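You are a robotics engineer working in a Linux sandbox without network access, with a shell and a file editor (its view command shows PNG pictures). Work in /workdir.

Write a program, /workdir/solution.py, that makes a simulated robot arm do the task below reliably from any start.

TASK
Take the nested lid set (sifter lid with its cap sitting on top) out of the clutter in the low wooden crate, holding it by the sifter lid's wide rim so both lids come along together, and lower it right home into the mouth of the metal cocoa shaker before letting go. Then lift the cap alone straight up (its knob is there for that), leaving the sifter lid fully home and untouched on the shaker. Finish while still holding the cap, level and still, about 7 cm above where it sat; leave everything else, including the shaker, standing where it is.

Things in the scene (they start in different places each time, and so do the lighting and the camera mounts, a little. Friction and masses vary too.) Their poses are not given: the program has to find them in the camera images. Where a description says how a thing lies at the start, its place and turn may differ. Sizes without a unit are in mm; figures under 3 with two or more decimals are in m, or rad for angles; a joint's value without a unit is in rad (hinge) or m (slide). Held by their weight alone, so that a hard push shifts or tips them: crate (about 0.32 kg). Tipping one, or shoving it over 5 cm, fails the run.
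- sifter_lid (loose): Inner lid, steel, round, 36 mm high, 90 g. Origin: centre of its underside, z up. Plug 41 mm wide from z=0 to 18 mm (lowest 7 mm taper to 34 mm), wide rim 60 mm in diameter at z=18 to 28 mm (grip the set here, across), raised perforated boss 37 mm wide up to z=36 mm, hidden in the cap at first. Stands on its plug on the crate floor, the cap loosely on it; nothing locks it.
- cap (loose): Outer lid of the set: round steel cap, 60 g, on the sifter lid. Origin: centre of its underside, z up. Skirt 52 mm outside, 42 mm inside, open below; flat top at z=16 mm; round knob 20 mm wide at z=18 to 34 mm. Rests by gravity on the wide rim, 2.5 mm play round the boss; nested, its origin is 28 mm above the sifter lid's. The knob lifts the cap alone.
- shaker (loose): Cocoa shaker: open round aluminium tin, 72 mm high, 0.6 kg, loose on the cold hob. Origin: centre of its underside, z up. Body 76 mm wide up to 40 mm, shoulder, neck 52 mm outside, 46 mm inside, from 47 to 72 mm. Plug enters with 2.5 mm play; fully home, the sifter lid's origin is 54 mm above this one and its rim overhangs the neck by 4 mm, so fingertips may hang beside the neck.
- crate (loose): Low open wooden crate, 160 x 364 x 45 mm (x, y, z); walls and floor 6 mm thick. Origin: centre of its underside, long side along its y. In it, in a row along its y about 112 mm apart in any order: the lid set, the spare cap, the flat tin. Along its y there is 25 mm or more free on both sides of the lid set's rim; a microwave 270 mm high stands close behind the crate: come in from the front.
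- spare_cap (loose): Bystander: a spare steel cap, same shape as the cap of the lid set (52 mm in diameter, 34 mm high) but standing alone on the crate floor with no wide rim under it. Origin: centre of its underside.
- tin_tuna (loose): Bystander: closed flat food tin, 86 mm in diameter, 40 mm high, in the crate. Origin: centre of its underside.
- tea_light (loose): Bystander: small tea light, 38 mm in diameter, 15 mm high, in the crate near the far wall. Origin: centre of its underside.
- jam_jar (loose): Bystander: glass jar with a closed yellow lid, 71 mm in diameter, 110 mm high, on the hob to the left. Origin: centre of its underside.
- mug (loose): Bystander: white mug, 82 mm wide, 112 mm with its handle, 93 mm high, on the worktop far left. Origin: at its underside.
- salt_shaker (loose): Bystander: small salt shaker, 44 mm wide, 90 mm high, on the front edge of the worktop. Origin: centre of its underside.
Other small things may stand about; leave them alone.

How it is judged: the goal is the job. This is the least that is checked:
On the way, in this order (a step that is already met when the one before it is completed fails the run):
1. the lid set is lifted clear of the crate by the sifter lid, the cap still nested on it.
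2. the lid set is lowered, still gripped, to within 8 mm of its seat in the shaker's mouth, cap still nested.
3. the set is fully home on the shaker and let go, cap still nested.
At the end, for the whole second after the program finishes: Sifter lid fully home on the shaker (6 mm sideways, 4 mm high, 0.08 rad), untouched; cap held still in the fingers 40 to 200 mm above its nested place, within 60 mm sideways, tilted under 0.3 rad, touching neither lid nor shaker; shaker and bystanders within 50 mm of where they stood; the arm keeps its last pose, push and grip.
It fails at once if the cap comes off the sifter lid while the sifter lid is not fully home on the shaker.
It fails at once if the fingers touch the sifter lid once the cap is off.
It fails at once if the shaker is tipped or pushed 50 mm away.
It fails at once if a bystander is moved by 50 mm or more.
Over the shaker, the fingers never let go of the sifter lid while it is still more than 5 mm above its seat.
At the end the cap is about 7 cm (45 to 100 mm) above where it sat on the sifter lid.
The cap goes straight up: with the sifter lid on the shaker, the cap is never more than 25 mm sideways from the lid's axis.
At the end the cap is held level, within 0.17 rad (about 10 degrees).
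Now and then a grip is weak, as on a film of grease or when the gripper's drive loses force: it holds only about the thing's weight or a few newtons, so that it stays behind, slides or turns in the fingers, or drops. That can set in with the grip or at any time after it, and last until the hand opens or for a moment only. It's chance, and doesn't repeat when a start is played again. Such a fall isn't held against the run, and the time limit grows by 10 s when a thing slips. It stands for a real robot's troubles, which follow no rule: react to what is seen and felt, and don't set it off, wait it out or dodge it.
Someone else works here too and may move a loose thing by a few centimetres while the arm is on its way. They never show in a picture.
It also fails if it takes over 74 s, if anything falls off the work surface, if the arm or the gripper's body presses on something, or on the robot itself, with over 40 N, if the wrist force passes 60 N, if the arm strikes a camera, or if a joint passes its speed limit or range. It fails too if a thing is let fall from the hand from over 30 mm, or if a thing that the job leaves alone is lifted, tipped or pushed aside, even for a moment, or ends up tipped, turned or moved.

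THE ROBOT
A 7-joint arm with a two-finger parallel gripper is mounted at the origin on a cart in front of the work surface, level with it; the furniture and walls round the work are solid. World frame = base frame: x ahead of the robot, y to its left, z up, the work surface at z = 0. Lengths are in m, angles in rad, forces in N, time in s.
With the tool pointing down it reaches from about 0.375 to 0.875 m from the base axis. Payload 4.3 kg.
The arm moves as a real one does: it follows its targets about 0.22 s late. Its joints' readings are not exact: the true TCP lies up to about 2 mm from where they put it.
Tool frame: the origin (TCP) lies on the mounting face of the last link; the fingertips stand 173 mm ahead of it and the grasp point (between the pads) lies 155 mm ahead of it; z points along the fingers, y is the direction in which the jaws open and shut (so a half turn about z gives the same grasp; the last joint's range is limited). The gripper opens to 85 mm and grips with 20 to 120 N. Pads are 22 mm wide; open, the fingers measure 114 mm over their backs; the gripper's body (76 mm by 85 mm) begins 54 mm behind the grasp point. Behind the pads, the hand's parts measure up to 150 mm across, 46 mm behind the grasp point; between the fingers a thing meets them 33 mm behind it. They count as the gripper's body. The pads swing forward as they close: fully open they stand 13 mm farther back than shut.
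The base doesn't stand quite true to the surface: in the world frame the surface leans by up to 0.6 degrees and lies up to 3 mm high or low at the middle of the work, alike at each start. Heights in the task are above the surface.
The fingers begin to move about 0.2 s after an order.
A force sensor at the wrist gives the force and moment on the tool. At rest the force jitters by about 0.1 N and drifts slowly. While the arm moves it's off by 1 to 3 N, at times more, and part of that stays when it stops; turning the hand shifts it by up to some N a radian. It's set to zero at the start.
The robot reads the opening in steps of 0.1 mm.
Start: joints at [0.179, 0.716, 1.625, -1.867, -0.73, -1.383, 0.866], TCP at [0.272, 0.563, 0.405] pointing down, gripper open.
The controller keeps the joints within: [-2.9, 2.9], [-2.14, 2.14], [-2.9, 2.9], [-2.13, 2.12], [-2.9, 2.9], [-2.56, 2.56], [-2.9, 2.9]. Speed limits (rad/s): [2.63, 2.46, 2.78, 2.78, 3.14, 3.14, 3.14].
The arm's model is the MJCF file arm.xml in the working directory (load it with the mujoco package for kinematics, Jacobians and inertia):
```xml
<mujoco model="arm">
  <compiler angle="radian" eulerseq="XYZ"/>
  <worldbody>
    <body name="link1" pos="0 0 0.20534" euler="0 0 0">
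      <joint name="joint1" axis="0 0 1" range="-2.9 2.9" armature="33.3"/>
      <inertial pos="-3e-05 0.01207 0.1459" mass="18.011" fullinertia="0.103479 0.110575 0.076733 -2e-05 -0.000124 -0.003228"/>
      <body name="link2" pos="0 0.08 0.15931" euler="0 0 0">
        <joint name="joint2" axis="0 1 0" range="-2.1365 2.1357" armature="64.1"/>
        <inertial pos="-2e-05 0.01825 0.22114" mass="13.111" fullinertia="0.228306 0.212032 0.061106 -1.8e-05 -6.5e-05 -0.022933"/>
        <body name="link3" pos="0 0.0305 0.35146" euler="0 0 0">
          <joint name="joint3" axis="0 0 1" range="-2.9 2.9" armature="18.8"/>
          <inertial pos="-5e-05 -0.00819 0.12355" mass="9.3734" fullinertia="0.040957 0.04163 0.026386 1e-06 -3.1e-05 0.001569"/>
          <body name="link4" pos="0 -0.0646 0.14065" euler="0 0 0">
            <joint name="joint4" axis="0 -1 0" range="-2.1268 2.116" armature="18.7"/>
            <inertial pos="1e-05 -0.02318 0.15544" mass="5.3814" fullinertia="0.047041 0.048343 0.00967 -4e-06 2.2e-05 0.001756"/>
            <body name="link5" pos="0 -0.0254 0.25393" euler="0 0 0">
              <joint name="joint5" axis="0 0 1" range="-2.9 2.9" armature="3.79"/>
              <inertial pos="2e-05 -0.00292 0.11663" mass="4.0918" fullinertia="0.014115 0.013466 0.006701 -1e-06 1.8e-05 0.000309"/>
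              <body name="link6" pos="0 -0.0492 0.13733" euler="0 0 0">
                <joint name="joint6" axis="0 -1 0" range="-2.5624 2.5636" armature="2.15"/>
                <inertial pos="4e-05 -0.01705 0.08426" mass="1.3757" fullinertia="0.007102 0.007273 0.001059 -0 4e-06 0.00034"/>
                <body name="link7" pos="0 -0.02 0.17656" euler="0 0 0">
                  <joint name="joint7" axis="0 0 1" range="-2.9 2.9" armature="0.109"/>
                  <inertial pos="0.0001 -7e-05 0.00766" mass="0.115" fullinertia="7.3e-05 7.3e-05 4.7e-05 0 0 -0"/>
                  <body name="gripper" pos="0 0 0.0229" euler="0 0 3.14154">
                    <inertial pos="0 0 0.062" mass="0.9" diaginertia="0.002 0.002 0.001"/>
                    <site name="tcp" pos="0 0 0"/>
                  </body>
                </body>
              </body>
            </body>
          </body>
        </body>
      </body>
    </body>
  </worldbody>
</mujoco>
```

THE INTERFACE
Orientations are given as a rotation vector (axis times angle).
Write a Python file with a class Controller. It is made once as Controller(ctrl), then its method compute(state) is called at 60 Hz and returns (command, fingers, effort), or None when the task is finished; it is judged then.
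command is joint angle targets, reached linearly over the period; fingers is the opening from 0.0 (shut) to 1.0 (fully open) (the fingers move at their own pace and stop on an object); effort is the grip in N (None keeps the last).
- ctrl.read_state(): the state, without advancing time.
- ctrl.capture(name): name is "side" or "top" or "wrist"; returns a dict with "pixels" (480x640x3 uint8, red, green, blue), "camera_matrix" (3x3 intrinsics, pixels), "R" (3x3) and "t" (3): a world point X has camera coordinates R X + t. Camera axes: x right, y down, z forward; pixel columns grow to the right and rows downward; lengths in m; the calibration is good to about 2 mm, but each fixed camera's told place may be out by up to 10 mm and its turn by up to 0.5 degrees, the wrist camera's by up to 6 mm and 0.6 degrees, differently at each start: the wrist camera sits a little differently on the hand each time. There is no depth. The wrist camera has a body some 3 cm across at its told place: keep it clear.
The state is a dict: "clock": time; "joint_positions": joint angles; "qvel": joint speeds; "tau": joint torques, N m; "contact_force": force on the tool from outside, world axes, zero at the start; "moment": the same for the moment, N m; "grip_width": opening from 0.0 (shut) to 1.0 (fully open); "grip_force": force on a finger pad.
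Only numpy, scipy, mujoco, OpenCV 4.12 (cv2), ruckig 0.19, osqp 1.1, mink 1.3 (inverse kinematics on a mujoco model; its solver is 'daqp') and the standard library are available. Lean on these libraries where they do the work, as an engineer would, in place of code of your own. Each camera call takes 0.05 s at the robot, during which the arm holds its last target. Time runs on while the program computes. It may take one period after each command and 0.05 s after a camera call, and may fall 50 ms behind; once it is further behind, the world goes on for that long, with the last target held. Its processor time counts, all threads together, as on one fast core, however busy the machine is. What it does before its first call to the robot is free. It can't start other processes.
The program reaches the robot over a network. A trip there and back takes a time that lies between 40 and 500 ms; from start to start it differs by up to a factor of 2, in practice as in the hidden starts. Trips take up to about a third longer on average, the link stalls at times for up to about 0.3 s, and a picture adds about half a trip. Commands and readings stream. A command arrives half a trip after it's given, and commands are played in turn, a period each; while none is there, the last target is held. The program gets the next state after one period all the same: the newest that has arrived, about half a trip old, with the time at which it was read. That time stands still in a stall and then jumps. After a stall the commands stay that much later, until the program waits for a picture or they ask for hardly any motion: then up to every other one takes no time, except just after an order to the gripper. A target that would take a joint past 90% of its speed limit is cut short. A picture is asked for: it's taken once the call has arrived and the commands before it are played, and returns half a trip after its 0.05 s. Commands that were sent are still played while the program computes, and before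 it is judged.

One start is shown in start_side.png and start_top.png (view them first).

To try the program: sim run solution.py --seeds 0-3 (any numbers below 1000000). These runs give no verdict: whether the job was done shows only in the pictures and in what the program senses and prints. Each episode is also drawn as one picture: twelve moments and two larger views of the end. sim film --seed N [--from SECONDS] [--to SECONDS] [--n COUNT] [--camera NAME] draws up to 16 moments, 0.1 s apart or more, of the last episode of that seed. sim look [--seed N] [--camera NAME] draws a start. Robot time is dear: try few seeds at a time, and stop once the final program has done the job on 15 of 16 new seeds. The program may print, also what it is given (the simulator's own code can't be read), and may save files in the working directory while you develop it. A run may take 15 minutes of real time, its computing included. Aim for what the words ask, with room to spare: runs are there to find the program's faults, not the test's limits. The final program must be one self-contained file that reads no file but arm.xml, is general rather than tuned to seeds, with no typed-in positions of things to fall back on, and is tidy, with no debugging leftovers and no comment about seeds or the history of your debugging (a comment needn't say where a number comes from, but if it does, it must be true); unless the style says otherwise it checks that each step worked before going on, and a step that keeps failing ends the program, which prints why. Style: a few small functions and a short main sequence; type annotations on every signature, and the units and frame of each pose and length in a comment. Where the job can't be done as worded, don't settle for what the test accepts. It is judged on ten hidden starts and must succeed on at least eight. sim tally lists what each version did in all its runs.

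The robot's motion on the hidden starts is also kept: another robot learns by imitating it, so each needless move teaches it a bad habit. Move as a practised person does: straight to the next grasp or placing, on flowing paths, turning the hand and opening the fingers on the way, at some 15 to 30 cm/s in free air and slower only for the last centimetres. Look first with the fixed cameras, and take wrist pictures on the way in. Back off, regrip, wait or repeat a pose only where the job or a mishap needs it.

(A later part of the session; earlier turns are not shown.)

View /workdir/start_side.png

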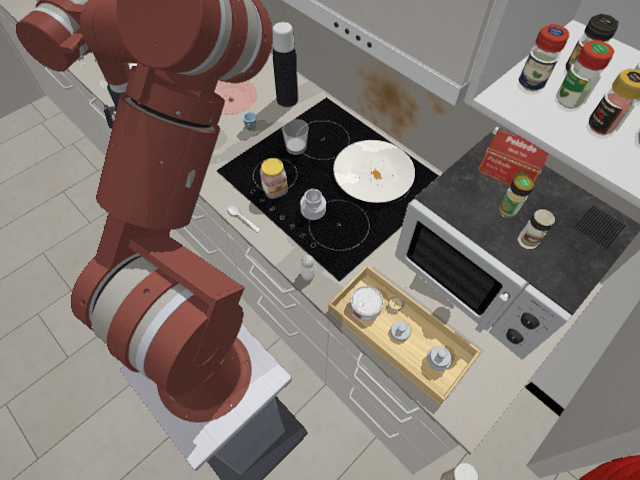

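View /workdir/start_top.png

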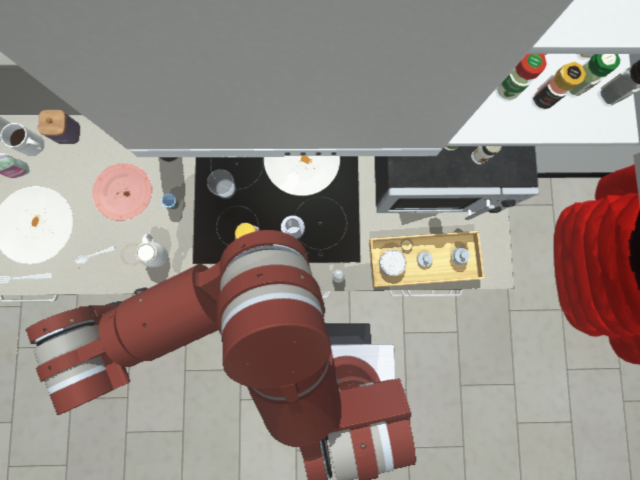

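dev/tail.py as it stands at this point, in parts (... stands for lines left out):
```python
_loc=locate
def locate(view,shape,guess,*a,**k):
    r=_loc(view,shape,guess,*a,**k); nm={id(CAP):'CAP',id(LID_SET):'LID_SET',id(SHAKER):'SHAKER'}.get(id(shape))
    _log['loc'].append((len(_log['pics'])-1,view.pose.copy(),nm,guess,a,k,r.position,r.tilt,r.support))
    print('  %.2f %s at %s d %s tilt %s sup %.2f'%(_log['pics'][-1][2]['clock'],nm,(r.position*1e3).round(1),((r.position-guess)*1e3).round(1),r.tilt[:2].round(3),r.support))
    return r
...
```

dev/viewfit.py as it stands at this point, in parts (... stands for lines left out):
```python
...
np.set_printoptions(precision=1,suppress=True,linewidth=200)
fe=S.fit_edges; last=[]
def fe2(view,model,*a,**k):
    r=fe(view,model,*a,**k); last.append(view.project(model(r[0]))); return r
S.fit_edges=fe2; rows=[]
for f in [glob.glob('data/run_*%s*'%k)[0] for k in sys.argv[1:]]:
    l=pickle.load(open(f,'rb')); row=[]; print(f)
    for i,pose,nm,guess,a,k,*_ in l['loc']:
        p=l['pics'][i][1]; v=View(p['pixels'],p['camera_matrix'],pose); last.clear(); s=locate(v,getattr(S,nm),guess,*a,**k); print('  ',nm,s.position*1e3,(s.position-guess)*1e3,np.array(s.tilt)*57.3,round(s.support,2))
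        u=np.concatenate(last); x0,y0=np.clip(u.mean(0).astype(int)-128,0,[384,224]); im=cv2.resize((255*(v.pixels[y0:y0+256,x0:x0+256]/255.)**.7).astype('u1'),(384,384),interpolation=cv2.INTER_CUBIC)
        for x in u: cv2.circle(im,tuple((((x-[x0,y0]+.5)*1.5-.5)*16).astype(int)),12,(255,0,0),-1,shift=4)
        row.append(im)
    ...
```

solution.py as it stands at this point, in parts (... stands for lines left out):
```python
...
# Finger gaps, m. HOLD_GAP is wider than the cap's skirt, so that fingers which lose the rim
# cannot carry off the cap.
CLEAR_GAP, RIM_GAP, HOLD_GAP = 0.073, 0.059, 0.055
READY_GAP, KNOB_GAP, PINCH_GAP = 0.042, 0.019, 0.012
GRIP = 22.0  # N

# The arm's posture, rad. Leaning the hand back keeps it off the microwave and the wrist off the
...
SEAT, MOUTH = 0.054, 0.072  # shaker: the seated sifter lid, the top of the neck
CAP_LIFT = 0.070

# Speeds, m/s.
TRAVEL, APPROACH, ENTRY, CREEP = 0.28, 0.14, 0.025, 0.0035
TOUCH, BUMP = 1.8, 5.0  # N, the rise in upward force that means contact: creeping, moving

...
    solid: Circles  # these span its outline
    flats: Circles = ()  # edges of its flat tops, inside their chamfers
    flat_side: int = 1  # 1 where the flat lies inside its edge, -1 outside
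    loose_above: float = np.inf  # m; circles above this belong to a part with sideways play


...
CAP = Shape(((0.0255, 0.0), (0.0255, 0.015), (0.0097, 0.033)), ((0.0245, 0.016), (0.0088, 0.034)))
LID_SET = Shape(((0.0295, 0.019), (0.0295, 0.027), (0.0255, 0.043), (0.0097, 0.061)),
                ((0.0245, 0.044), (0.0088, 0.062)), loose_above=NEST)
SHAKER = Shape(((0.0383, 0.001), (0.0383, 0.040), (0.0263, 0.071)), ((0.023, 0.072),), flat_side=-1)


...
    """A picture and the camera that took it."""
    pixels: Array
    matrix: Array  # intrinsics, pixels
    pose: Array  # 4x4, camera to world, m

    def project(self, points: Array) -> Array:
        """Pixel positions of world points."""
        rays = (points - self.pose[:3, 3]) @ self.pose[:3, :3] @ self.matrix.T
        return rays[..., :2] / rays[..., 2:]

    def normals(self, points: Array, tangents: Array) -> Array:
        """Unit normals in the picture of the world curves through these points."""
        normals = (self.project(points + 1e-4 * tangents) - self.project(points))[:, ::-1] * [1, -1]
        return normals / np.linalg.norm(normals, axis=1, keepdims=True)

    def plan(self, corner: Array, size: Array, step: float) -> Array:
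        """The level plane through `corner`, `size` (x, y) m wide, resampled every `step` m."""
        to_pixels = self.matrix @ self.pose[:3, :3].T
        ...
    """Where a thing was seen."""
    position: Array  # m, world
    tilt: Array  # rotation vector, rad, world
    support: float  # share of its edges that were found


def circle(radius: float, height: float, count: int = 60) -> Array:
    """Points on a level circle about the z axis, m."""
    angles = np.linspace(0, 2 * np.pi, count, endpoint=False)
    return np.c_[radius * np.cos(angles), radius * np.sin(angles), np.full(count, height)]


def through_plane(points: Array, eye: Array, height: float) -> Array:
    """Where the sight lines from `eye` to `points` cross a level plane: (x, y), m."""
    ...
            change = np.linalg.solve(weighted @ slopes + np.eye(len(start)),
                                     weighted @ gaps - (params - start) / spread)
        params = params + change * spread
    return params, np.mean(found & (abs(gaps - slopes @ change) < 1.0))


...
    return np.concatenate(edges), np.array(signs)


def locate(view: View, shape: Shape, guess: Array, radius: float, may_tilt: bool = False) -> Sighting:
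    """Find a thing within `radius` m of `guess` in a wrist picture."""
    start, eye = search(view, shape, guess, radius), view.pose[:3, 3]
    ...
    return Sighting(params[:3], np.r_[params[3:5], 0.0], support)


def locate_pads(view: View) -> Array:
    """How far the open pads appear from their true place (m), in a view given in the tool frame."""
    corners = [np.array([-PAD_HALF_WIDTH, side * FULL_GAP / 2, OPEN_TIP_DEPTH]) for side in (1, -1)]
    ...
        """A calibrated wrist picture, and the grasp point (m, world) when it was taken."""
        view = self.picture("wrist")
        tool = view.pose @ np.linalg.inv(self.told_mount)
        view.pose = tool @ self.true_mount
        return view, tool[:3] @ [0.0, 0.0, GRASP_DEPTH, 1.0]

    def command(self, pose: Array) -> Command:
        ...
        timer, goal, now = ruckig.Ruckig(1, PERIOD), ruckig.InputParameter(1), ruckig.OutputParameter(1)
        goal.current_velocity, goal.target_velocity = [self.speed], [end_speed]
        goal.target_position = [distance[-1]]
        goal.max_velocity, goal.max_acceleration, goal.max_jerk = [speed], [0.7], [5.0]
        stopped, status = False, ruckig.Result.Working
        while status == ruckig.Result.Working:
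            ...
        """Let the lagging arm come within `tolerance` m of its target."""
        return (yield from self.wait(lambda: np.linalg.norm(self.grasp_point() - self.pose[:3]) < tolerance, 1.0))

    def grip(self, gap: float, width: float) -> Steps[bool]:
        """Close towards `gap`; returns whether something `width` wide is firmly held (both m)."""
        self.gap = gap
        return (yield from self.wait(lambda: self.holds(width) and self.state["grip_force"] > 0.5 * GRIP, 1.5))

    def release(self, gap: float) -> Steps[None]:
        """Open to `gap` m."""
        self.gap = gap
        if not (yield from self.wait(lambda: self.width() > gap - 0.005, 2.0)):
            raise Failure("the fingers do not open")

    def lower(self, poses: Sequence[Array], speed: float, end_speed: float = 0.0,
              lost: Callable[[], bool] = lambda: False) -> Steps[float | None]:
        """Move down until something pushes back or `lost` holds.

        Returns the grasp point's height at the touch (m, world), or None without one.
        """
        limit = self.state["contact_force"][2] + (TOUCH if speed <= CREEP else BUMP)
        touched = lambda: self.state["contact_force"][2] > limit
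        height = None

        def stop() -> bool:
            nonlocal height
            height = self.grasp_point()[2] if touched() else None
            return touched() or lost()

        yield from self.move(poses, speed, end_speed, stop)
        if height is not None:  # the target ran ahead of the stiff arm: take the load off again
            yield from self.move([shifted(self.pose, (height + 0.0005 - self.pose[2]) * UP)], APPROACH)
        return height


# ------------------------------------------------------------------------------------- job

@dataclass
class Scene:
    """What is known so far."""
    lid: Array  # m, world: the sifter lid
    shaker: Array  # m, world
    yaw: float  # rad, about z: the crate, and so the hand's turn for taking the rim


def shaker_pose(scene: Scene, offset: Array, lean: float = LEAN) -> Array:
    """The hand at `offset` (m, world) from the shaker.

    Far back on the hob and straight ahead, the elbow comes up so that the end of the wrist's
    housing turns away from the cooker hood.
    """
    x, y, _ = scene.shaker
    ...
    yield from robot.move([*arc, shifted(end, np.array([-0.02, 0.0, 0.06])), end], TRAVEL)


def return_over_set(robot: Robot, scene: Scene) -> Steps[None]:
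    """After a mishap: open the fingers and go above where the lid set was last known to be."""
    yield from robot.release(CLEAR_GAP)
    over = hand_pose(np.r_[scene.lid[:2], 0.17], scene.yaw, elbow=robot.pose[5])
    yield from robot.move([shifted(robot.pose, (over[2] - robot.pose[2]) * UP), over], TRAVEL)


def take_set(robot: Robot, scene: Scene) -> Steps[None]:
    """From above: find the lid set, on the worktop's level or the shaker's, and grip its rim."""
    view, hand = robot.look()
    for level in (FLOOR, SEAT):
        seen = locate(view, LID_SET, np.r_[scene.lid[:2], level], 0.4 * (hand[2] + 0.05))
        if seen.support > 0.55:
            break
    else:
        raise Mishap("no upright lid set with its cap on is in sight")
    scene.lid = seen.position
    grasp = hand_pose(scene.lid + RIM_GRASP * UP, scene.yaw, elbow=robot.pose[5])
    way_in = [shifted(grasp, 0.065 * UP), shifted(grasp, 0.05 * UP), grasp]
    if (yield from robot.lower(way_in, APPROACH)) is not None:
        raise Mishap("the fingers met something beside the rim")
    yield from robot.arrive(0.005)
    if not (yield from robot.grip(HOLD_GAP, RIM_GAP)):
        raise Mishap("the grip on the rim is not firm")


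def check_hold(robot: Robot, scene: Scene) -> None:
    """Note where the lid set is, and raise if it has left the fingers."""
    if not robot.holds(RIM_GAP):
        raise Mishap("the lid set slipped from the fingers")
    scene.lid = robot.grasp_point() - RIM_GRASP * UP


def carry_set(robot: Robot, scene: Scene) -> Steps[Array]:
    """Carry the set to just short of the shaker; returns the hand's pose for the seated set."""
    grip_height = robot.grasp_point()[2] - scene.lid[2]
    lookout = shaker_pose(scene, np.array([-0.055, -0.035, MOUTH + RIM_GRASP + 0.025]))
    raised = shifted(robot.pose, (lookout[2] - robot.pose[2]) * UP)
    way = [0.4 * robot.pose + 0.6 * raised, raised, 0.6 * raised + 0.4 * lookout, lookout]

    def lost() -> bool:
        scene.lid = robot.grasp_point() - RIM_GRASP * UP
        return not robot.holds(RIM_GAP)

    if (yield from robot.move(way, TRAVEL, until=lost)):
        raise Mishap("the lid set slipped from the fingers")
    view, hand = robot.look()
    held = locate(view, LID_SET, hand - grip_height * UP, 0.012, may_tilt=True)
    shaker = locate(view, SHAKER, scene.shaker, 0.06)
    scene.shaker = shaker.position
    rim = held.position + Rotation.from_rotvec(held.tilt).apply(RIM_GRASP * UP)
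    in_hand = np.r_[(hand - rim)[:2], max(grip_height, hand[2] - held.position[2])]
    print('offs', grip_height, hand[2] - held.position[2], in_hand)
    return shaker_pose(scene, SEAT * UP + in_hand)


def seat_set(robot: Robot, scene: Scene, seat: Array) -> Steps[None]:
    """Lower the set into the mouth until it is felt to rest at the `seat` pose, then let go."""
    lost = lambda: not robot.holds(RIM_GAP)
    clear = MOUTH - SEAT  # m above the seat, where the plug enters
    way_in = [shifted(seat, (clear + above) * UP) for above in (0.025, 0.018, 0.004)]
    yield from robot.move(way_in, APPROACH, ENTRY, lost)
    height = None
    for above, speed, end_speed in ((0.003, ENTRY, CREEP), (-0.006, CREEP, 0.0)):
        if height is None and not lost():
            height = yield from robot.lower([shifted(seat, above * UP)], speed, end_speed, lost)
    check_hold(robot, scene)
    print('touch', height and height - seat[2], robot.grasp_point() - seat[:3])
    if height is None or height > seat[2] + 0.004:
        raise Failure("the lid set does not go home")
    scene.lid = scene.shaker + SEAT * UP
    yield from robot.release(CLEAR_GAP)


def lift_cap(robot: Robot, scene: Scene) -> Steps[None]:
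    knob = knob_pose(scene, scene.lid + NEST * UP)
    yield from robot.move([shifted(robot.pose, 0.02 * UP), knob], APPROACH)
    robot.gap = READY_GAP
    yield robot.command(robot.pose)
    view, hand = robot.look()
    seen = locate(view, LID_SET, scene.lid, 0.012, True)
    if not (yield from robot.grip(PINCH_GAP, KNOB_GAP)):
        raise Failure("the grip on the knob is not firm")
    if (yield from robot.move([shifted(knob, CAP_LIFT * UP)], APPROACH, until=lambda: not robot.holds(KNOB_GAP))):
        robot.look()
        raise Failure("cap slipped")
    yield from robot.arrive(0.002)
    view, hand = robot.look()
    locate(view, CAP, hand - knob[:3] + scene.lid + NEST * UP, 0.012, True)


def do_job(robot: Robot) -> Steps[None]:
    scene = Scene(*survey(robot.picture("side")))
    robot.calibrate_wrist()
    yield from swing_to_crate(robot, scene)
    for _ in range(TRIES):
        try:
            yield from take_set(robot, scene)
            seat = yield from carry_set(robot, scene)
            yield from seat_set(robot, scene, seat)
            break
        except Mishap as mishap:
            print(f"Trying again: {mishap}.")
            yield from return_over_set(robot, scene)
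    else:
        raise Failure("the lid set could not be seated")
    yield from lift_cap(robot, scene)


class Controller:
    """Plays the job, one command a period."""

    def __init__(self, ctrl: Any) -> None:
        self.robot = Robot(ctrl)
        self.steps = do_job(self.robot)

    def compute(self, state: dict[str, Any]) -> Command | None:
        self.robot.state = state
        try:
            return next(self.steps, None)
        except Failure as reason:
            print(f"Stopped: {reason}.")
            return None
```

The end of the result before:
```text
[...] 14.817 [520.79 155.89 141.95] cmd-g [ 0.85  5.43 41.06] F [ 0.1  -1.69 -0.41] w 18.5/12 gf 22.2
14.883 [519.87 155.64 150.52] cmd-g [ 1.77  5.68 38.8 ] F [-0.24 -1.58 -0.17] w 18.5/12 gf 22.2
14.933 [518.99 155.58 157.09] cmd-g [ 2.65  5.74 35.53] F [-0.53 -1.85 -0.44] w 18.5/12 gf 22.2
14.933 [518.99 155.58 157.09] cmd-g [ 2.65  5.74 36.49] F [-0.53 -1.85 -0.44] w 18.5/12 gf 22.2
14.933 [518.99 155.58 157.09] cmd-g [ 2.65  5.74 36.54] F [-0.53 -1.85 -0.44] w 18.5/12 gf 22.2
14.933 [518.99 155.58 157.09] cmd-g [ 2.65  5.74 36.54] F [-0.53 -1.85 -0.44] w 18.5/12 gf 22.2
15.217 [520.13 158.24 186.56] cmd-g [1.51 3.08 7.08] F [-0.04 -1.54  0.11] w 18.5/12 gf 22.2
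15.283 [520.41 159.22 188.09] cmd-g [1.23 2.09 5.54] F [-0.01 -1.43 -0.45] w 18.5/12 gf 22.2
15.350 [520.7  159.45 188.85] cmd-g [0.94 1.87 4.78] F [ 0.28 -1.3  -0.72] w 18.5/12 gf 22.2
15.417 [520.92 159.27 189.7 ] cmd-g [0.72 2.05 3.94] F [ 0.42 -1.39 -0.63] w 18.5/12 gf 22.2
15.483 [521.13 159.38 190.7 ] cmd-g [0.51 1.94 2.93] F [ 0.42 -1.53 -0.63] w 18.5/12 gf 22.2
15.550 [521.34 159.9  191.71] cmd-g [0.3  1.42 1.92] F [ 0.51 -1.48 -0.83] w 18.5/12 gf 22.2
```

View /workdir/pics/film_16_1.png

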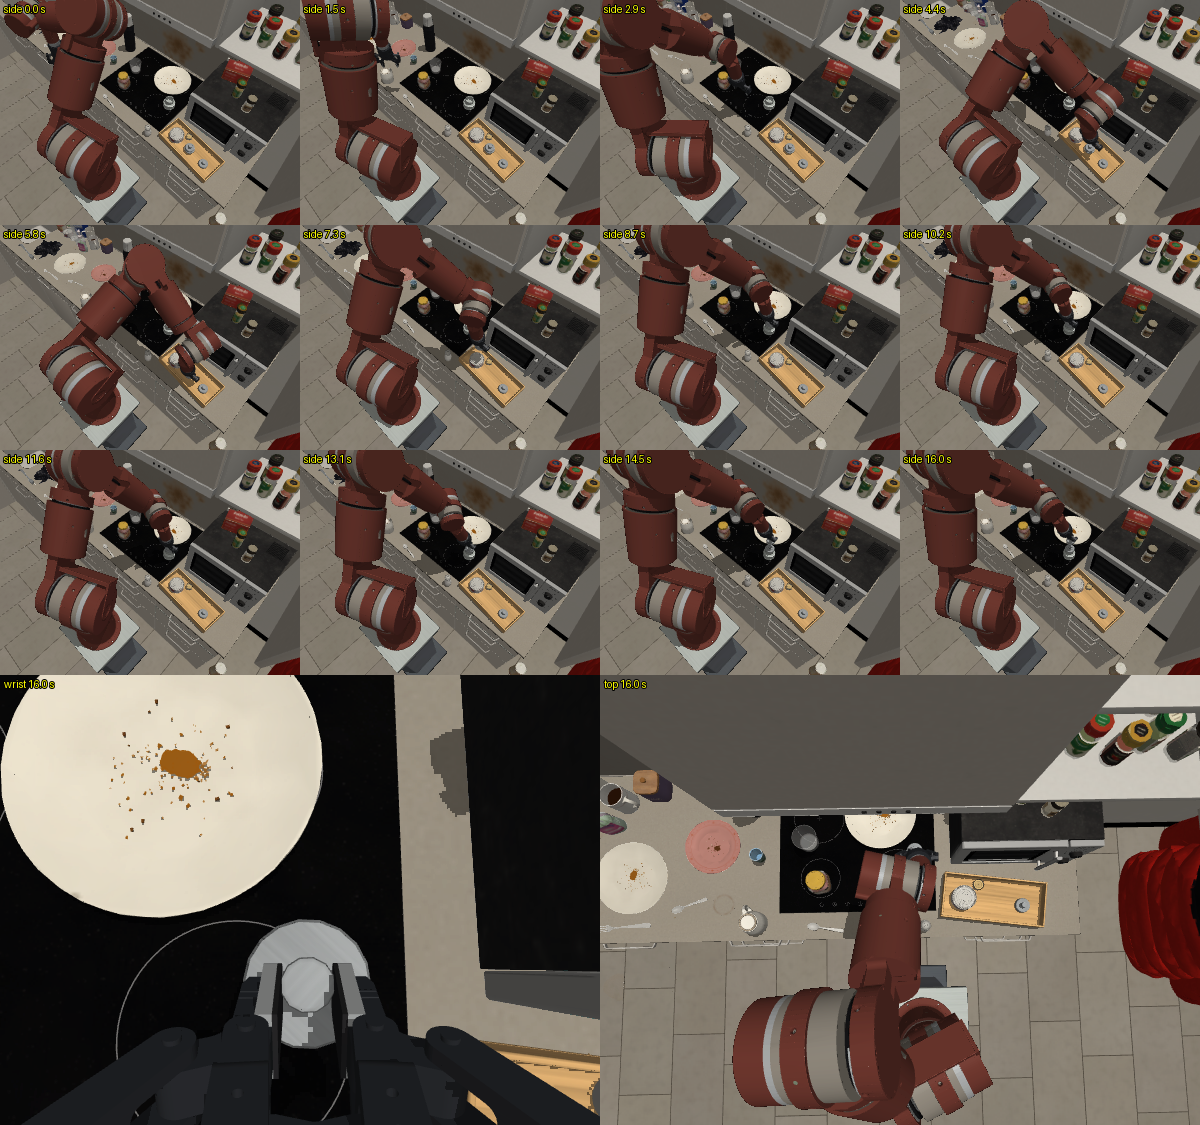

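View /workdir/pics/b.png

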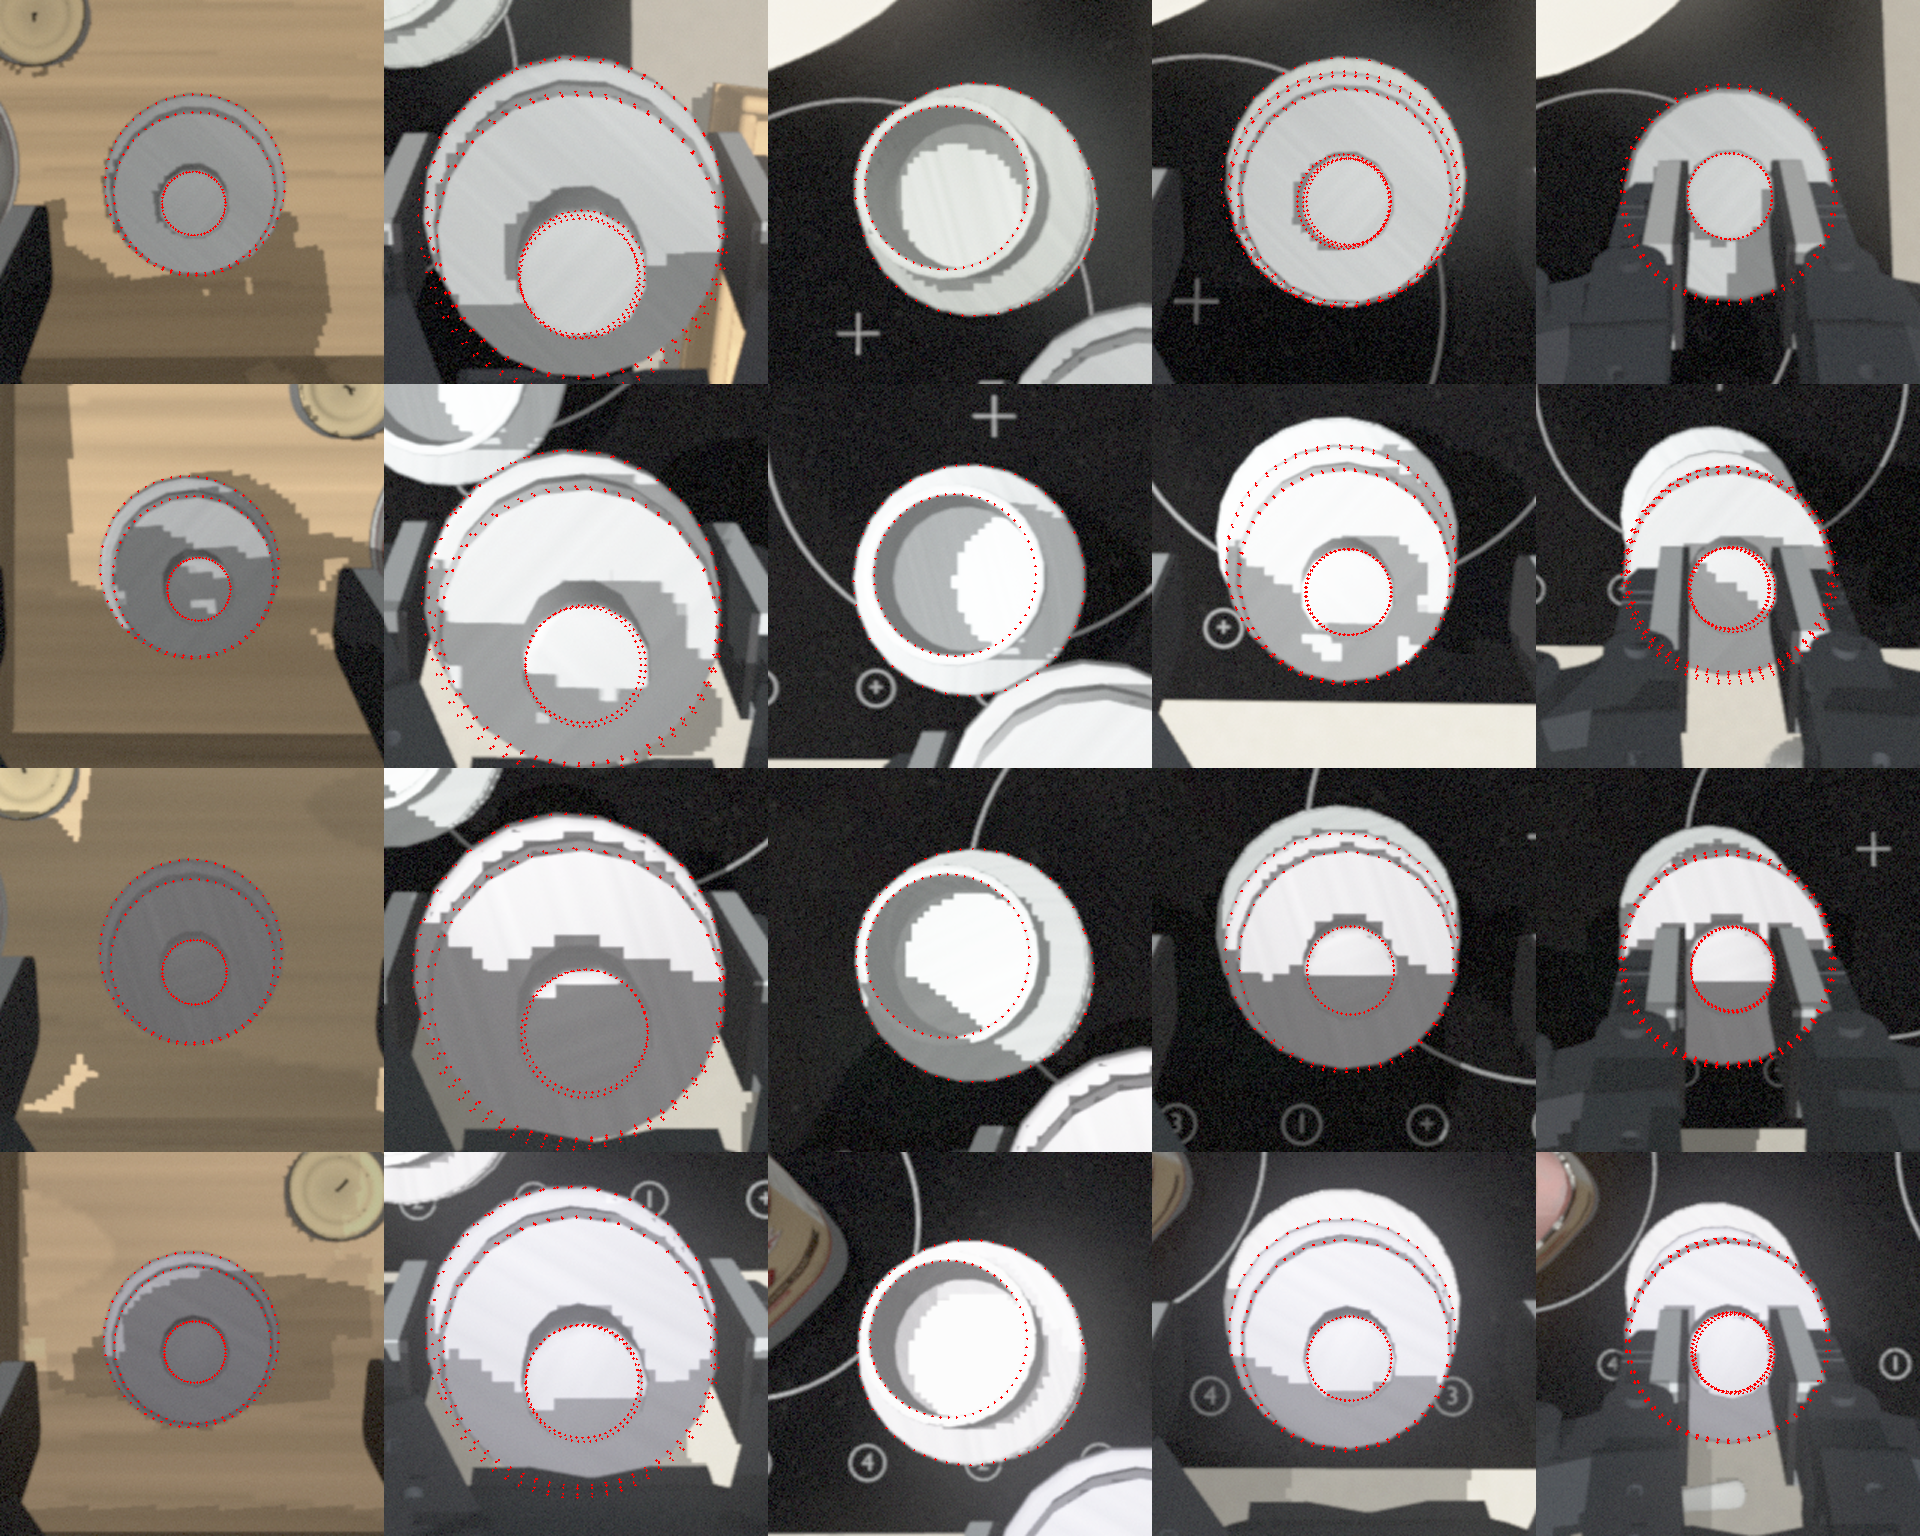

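```bash
cd /workdir; python - <<'E'
s=open('solution.py').read()
def rep(a,b):
    global s
    assert s.count(a)==1,(a,s.count(a)); s=s.replace(a,b)
def between(a,b,new):
    global s
    i=s.index(a); j=s.index(b,i); s=s[:i]+new+s[j:]
rep("GRIP = 22.0  # N","GRIP = 20.0  # N")
rep("# Speeds, m/s.\nTRAVEL, APPROACH, ENTRY, CREEP = 0.28, 0.14, 0.025, 0.0035","# Speeds, m/s. The arm is stiff and late, so it has to creep into any contact.\nTRAVEL, APPROACH, LIFT, ENTRY, CREEP = 0.28, 0.14, 0.09, 0.03, 0.0025")
rep("    loose_above: float","    tilt: float = 0.03  # rad, the scale of the tilts to expect\n    loose_above: float")
rep("flat_side=-1)","\n               flat_side=-1, tilt=1e-4)")
s=s.replace("),), \n","),),\n")
rep("    pose: Array  # 4x4, camera to world, m\n","""    pose: Array  # 4x4, camera to world, m
    tool: Array | None = None  # 4x4, tool to world, m; wrist pictures only
    gap: float = FULL_GAP  # m between the fingers

    def behind_fingers(self, points: Array) -> Array:
        \"\"\"Which world points the fingers hide from the wrist camera.\"\"\"
        local = (np.r_[points, [self.pose[:3, 3]]] - self.tool[:3, 3]) @ self.tool[:3, :3]
        points, eye = local[:-1], local[-1]
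        crossing = points + (eye - points) * (PAD_HALF_WIDTH - points[:, :1]) / (eye[0] - points[:, :1])
        back = np.interp(self.gap, [0.0, FULL_GAP], [SHUT_TIP_DEPTH, OPEN_TIP_DEPTH]) - crossing[:, 2]
        outward = abs(crossing[:, 1]) - self.gap / 2
        return (points[:, 0] < PAD_HALF_WIDTH) & (back > 0) & (outward > -0.002) & (outward < 0.01 + back)
""")
rep("    return params, np.mean(found & (abs(gaps - slopes @ change) < 1.0))","""    tolerance = 0.0005 * view.matrix[0, 0] / np.linalg.norm(points - view.pose[:3, 3], axis=1)  # 0.5 mm, in pixels
    return params, np.mean(found & (abs(gaps - slopes @ change) < tolerance))""")
between("def locate(view","def locate_pads",'''def locate(view: View, shape: Shape, guess: Array, radius: float) -> Sighting:
    """Find a thing within `radius` m of `guess` in a wrist picture."""
    start = search(view, shape, guess, radius)
    eye = view.pose[:3, 3] - start
    body, signs = visible_edges(shape, eye)
    in_view = ~view.behind_fingers(body + start)
    if in_view.mean() < 0.3:
        return Sighting(guess, np.zeros(3), 0.0)
    body, signs = body[in_view], signs[in_view]
    loose = body[:, 2:] > shape.loose_above
    spread = np.repeat([0.01, shape.tilt, 0.0003], [3, 2, 2])

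    def model(params: Array) -> Array:  # position (m), tilt (rad), shift of the loose part (m)
        turn = Rotation.from_rotvec([*params[3:5], 0.0])
        return params[:3] + turn.apply(body + loose * [*params[5:], 0.0])

    def fit(rise: float, tilt: Array) -> Sighting:
        position = start + rise * eye / eye[2] - np.cross(tilt, shape.flats[0][1] * UP)
        params, support = fit_edges(view, model, np.cross(UP, body), signs, np.r_[position, tilt[:2], 0, 0], spread)
        return Sighting(params[:3], np.r_[params[3:5], 0.0], support)

    best = max(fit(rise, np.zeros(3)) for rise in (0.0, -0.008, 0.008))
    if best.support < SEEN:
        best = max(best, *(fit(0.0, tilt) for tilt in circle(7 * shape.tilt, 0.0, 4)))
    return best


''')
rep('''    support: float  # share of its edges that were found
''','''    support: float  # share of its edges that were found

    def __lt__(self, other: "Sighting") -> bool:
        return self.support < other.support

    def at(self, height: float) -> Array:
        """The point `height` m up its axis: m, world."""
        return self.position + Rotation.from_rotvec(self.tilt).apply(height * UP)
''')
rep("TRIES = 4\n","TRIES = 4\nSEEN = 0.5  # a thing counts as seen when this share of its edges is found\n")
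rep("        view.pose = tool @ self.true_mount\n","        view.pose, view.tool, view.gap = tool @ self.true_mount, tool, self.width()\n")
rep("[speed], [0.7], [5.0]","[speed], [max(0.2, 2.5 * speed)], [4.0]")
between("    def grip(self","    def release",'''    def firm(self, width: float) -> bool:
        """Whether the fingers press properly on something about `width` m wide."""
        return self.holds(width) and self.state["grip_force"] > 0.5 * GRIP

    def grip(self, gap: float, width: float) -> Steps[None]:
        """Close towards `gap` on something `width` wide (both m), afresh if the grip is weak."""
        for _ in range(TRIES):
            self.gap = gap
            if (yield from self.wait(lambda: self.firm(width), 1.5)):
                return
            if not self.holds(width):
                raise Mishap("the fingers closed on the wrong width")
            yield from self.release(CLEAR_GAP)
        raise Failure("the grip stays weak")

''')
between("    def lower(self","# -------------------------------------------------------------------------------------",'''    def lower(self, poses: Sequence[Array], speed: float, end_speed: float = 0.0,
              lost: Callable[[], bool] = lambda: False) -> Steps[float | None]:
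        """Move down until something pushes back or `lost` holds.

        Returns the grasp point's height at the touch (m, world), or None without one.
        """
        limit = self.state["contact_force"][2] + (TOUCH if speed <= CREEP else BUMP)
        height = None

        def stop() -> bool:
            nonlocal height
            if self.state["contact_force"][2] > limit:
                height = self.grasp_point()[2]
            return height is not None or lost()

        yield from self.move(poses, speed, end_speed, stop)
        if height is not None:  # the target ran ahead of the arm: take that back
            yield from self.move([shifted(self.pose, (height + 0.0007 - self.pose[2]) * UP)], TRAVEL)
        return height

    def set_down(self, rest: Array, width: float) -> Steps[float | None]:
        """Lower a held thing, `width` m wide, until it touches near the hand pose `rest`.

        Returns how far above `rest` it touched (m), or None if it slipped or never touched.
        """
        for above, speed, end_speed in ((0.0035, ENTRY, CREEP), (-0.005, CREEP, 0.0)):
            height = yield from self.lower([shifted(rest, above * UP)], speed, end_speed,
                                           lambda: not self.holds(width))
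            if height is not None:
                return height - rest[2]
            if not self.holds(width):
                break
        return None


''')
rep('''    yaw: float  # rad, about z: the crate, and so the hand's turn for taking the rim
''','''    yaw: float  # rad, about z: the crate, and so the hand's turn for taking the rim
    grip_height: float = RIM_GRASP  # m, the grasp point above the held sifter lid
''')
between("def return_over_set","class Controller",'''def return_over_set(robot: Robot, scene: Scene) -> Steps[None]:
    """Open the fingers and go above where the lid set was last known to be."""
    yield from robot.release(CLEAR_GAP)
    over = hand_pose(np.r_[scene.lid[:2] - [0.025, 0.0], 0.16], scene.yaw, elbow=robot.pose[5])
    yield from robot.move([shifted(robot.pose, (over[2] - robot.pose[2]) * UP), over], TRAVEL)
    yield from robot.arrive(0.01)


def take_set(robot: Robot, scene: Scene) -> Steps[None]:
    """From above: find the lid set, down on the floor or up on something, and grip its rim."""
    view, hand = robot.look()
    for level in (FLOOR, SEAT):
        seen = locate(view, LID_SET, np.r_[scene.lid[:2], level], 0.6 * hand[2])
        if seen.support > SEEN:
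            break
    else:
        raise Mishap("no upright lid set with its cap on is in sight")
    scene.lid = seen.position
    grasp = hand_pose(seen.at(RIM_GRASP), scene.yaw, elbow=robot.pose[5])
    way_in = [shifted(grasp, 0.065 * UP), shifted(grasp, 0.05 * UP), grasp]
    if (yield from robot.lower(way_in, APPROACH)) is not None:
        raise Mishap("the fingers met something beside the rim")
    yield from robot.arrive(0.005)
    yield from robot.grip(HOLD_GAP, RIM_GAP)
    scene.grip_height = robot.grasp_point()[2] - scene.lid[2]


def carry_set(robot: Robot, scene: Scene) -> Steps[None]:
    """Lift the set clear and carry it to just short of the shaker, which it then does not hide."""
    lookout = shaker_pose(scene, np.array([-0.055, -0.035, MOUTH + RIM_GRASP + 0.025]))
    raised = shifted(robot.pose, (lookout[2] - robot.pose[2]) * UP)
    way = [0.4 * robot.pose + 0.6 * raised, raised, 0.6 * raised + 0.4 * lookout, lookout]
    if (yield from robot.move(way, TRAVEL, until=lambda: set_is_lost(robot, scene))):
        raise Mishap("the lid set slipped from the fingers")


def set_is_lost(robot: Robot, scene: Scene) -> bool:
    """Whether the rim has left the fingers; keeps track of where it was last."""
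    scene.lid = robot.grasp_point() - scene.grip_height * UP
    return not robot.holds(RIM_GAP)


def aim_at_seat(robot: Robot, scene: Scene) -> Array:
    """From one picture of both the held set and the shaker: the hand pose that seats the set."""
    view, hand = robot.look()
    held = locate(view, LID_SET, hand - scene.grip_height * UP, 0.012)
    shaker = locate(view, SHAKER, scene.shaker, 0.06)
    if shaker.support < SEEN:
        raise Mishap("the shaker is not in clear sight")
    scene.shaker = shaker.position
    if held.support < 0.7 * SEEN:
        raise Mishap("the lid set does not look right in the fingers")
    turned = held.tilt[1] if abs(held.tilt[1]) > 0.08 else 0.0  # rad, about the jaw axis
    offset = Rotation.from_euler("y", -turned).apply(hand - held.at(RIM_GRASP)) + RIM_GRASP * UP
    print('offs', scene.grip_height, offset)
    if abs(offset[2] - scene.grip_height) < 0.004:  # it has not slid: use both measurements
        offset[2] = (offset[2] + scene.grip_height) / 2
    return shaker_pose(scene, SEAT * UP + offset, LEAN + turned)


def seat_set(robot: Robot, scene: Scene, seat: Array) -> Steps[None]:
    """Lower the set into the mouth until it is felt to rest at the `seat` pose, then let go."""
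    way_in = [shifted(seat, (MOUTH - SEAT + above) * UP) for above in (0.025, 0.018, 0.005)]
    touch = None
    if not (yield from robot.move(way_in, APPROACH, ENTRY, lambda: set_is_lost(robot, scene))):
        touch = yield from robot.set_down(seat, RIM_GAP)
    print('touch', touch)
    if set_is_lost(robot, scene):
        raise Mishap("the lid set slipped from the fingers")
    if touch is None or touch > 0.0045:
        raise Mishap("the lid set did not come to rest on its seat")
    scene.lid = scene.shaker + (SEAT + touch / 2) * UP
    yield from robot.release(CLEAR_GAP)


def rise_to_knob(robot: Robot, scene: Scene) -> Steps[None]:
    """Slide the open fingers up to the knob, and see that the set is home with its cap on."""
    yield from robot.move([shifted(robot.pose, 0.02 * UP), knob_pose(scene, scene.lid + NEST * UP)], APPROACH)
    seen = locate(robot.look()[0], LID_SET, scene.lid, 0.012)
    if seen.support < 0.7 * SEEN or np.linalg.norm(seen.position - scene.lid) > 0.008:
        raise Mishap("the lid set is not home")


def lift_cap(robot: Robot, scene: Scene) -> Steps[None]:
    """Pinch the knob and lift the cap straight up; a cap that is not held well is put back."""
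    yield from robot.grip(PINCH_GAP, KNOB_GAP)
    knob, lost = robot.pose, lambda: not robot.holds(KNOB_GAP)
    if (yield from robot.move([shifted(knob, CAP_LIFT * UP)], LIFT, until=lost)):
        raise Mishap("the cap slipped from the fingers")
    yield from robot.arrive(0.003)
    view, hand = robot.look()
    nest = scene.lid + NEST * UP
    seen = locate(view, CAP, nest + hand - knob[:3], 0.012)
    yield robot.command(robot.pose)
    if lost():
        raise Mishap("the cap slipped from the fingers")
    turned = seen.tilt[1] if abs(seen.tilt[1]) > 0.1 else 0.0  # rad, about the jaw axis
    offset = Rotation.from_euler("y", -turned).apply(hand - seen.position)
    if robot.firm(KNOB_GAP) and not turned and offset[2] - (knob - np.r_[nest, 0, 0, 0])[2] < 0.006:
        return
    rest = np.r_[nest + offset, knob[3], knob[4] + turned, knob[5]]
    if not (yield from robot.move([shifted(rest, 0.04 * UP), shifted(rest, 0.015 * UP)], APPROACH, ENTRY, lost)):
        yield from robot.set_down(rest, KNOB_GAP)
    raise Mishap("the cap was not held well")


def return_to_knob(robot: Robot, scene: Scene) -> Steps[None]:
    """Open the fingers, find the cap on the sifter lid and put them round its knob again."""
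    yield from robot.release(CLEAR_GAP)
    nest = scene.lid + NEST * UP
    seen = locate(robot.look()[0], CAP, nest, 0.025)
    if seen.support < 0.7 * SEEN:
        raise Failure("the cap is no longer on the sifter lid")
    askew = np.linalg.norm(seen.tilt) > 0.08
    knob = knob_pose(scene, seen.at(KNOB_GRASP) - KNOB_GRASP * UP if askew else np.r_[seen.position[:2], nest[2]])
    knob[4] -= askew * seen.tilt[1]
    yield from robot.move([knob], APPROACH)
    yield from robot.arrive(0.005)


def place_set(robot: Robot, scene: Scene) -> Steps[None]:
    """Bring the lid set home on the shaker and leave the open fingers at the knob."""
    if not robot.holds(RIM_GAP):
        yield from take_set(robot, scene)
    yield from carry_set(robot, scene)
    yield from seat_set(robot, scene, aim_at_seat(robot, scene))
    yield from rise_to_knob(robot, scene)


def persist(step: Step, recover: Step, robot: Robot, scene: Scene) -> Steps[None]:
    """Do a step; after a mishap, recover and try again, a few times at most."""
    for tries_left in reversed(range(TRIES)):
        try:
            return (yield from step(robot, scene))
        except Mishap as mishap:
            if not tries_left:
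                raise Failure(f"{step.__name__} keeps failing: {mishap}") from mishap
            print(f"Trying again: {mishap}.")
        yield from recover(robot, scene)


def do_job(robot: Robot) -> Steps[None]:
    """The whole job."""
    scene = Scene(*survey(robot.picture("side")))
    robot.calibrate_wrist()
    yield from swing_to_crate(robot, scene)
    yield from persist(place_set, return_over_set, robot, scene)
    yield from persist(lift_cap, return_to_knob, robot, scene)


''')
rep('''    """Open the fingers and go above where the lid set was last known to be."""
''','''    """Unless the set is still held: open the fingers and go above where it was last."""
    if robot.holds(RIM_GAP):
        return
''')
rep("def shaker_pose","Step = Callable[[Robot, Scene], Steps[None]]\n\n\ndef shaker_pose")
rep("READY_GAP, KNOB_GAP, PINCH_GAP = 0.042, 0.019, 0.012","KNOB_GAP, PINCH_GAP = 0.019, 0.012")
open('solution.py','w').write(s)
t=open('dev/tail.py').read().replace("r.tilt,r.support))","r.tilt,r.support,view.tool,view.gap))"); open('dev/tail.py','w').write(t)
t=open('dev/viewfit.py').read()
t=t.replace("for i,pose,nm,guess,a,k,*_ in l['loc']:","""st=l['pics'][1][2]; rb=Robot(type('C',(),{'read_state':lambda s:st,'capture':lambda s,n:cur[0]})()); cur=[l['pics'][1][1]]; rb.calibrate_wrist()
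    for i,pose,nm,guess,a,k,*_ in l['loc']:""").replace("p=l['pics'][i][1]; v=View(p['pixels'],p['camera_matrix'],pose); last.clear(); s=locate(v,getattr(S,nm),guess,*a,**k);","cur[0]=l['pics'][i][1]; rb.state=l['pics'][i][2]; v,_=rb.look(); last.clear(); s=locate(v,getattr(S,nm),guess,a[0]);")
t=t.replace("last.append(view.project(model(r[0])))","last.append((r[1],view.project(model(r[0]))))").replace("u=np.concatenate(last)","u=max(last,key=lambda x:x[0])[1] if last else np.zeros((1,2))")
open('dev/viewfit.py','w').write(t)
E
python dev/viewfit.py 934026546 339535915 331950222 418663232 250309235
```

```text
data/run_1799219256934026546.pkl
   LID_SET [ 447.  -435.9    5.2] [ 9.  -3.9 -0.8] [ 0. -0.  0.] 0.81
   LID_SET [518.3 167.2 104. ] [ 0.1 -0.  -2. ] [0.8 0.  0. ] 0.61
   SHAKER [587.  211.1   0.7] [ 9.   1.1 -5.3] [0. 0. 0.] 0.9
   LID_SET [587.2 213.   53.4] [ 0.3  1.9 -1.2] [1.9 1.  0. ] 0.64
   CAP [587.6 211.6 151. ] [ 0.8  0.4 -0.7] [2.1 0.8 0. ] 0.64
data/run_1799219716339535915.pkl
   LID_SET [ 449.5 -256.5    3.9] [-0.5  7.5 -2.1] [-0.  -0.3  0. ] 0.89
   LID_SET [543.9 -27.9 109. ] [-1.7  0.9  5.1] [1.4 3.  0. ] 0.62
   SHAKER [605.2  27.1   2.6] [-0.8  9.1 -3.4] [-0.  0.  0.] 0.95
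   LID_SET [605.5  27.9  58.5] [0.3 0.8 1.9] [0.4 0.8 0. ] 0.77
   CAP [605.5  26.8 157.7] [0.6 0.1 4.6] [-0.2 -0.2  0. ] 0.69
data/run_1799219716331950222.pkl
   LID_SET [ 424.2 -155.8    2.4] [-9.8 -9.8 -3.6] [-0.3  0.3  0. ] 0.8
   LID_SET [442.2  49.3 101. ] [-0.9 -1.1 -0.9] [-1.2  0.1  0. ] 0.56
   SHAKER [492.8  85.6   1.1] [-11.2 -12.4  -4.9] [-0. -0.  0.] 0.86
   LID_SET [492.1  85.9  54.3] [-0.7  0.3 -0.7] [0.2 1.7 0. ] 0.64
   CAP [492.7  84.1 149.3] [ 0.3 -0.3 -2.4] [ 1.5 -0.4  0. ] 0.68
data/run_1799219716418663232.pkl
   LID_SET [ 453.1 -304.5    3.3] [-4.9  3.5 -2.7] [-0.   0.1  0. ] 0.75
   LID_SET [474.2 106.1 105. ] [-0.2  0.   0.4] [1.  0.5 0. ] 0.55
   SHAKER [527.7 161.3   1. ] [-6.3  5.3 -5. ] [-0.  0.  0.] 0.9
   LID_SET [526.3 161.6  54.2] [-1.3  0.3 -0.8] [0.  2.3 0. ] 0.7
   CAP [527.2 160.6 152.1] [-0.3  0.1  0. ] [1.3 1.2 0. ] 0.65
data/run_1799219716250309235.pkl
   LID_SET [ 444.5 -253.6    4.2] [ 4.5  2.4 -1.8] [-0.1  0.2  0. ] 0.99
   LID_SET [429.5 209.1 101.6] [-0.6 -0.9 -1.6] [-0.7 -0.   0. ] 0.64
   SHAKER [490.  262.   -1.1] [ 4.   4.  -7.1] [-0.  0.  0.] 0.82
   LID_SET [489.6 263.3  54.3] [-0.4  1.3  1.3] [0.4 1.1 0. ] 0.62
   CAP [488.6 261.6 148. ] [-0.7  0.3 -1.6] [ 2.  -0.5  0. ] 0.76
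```

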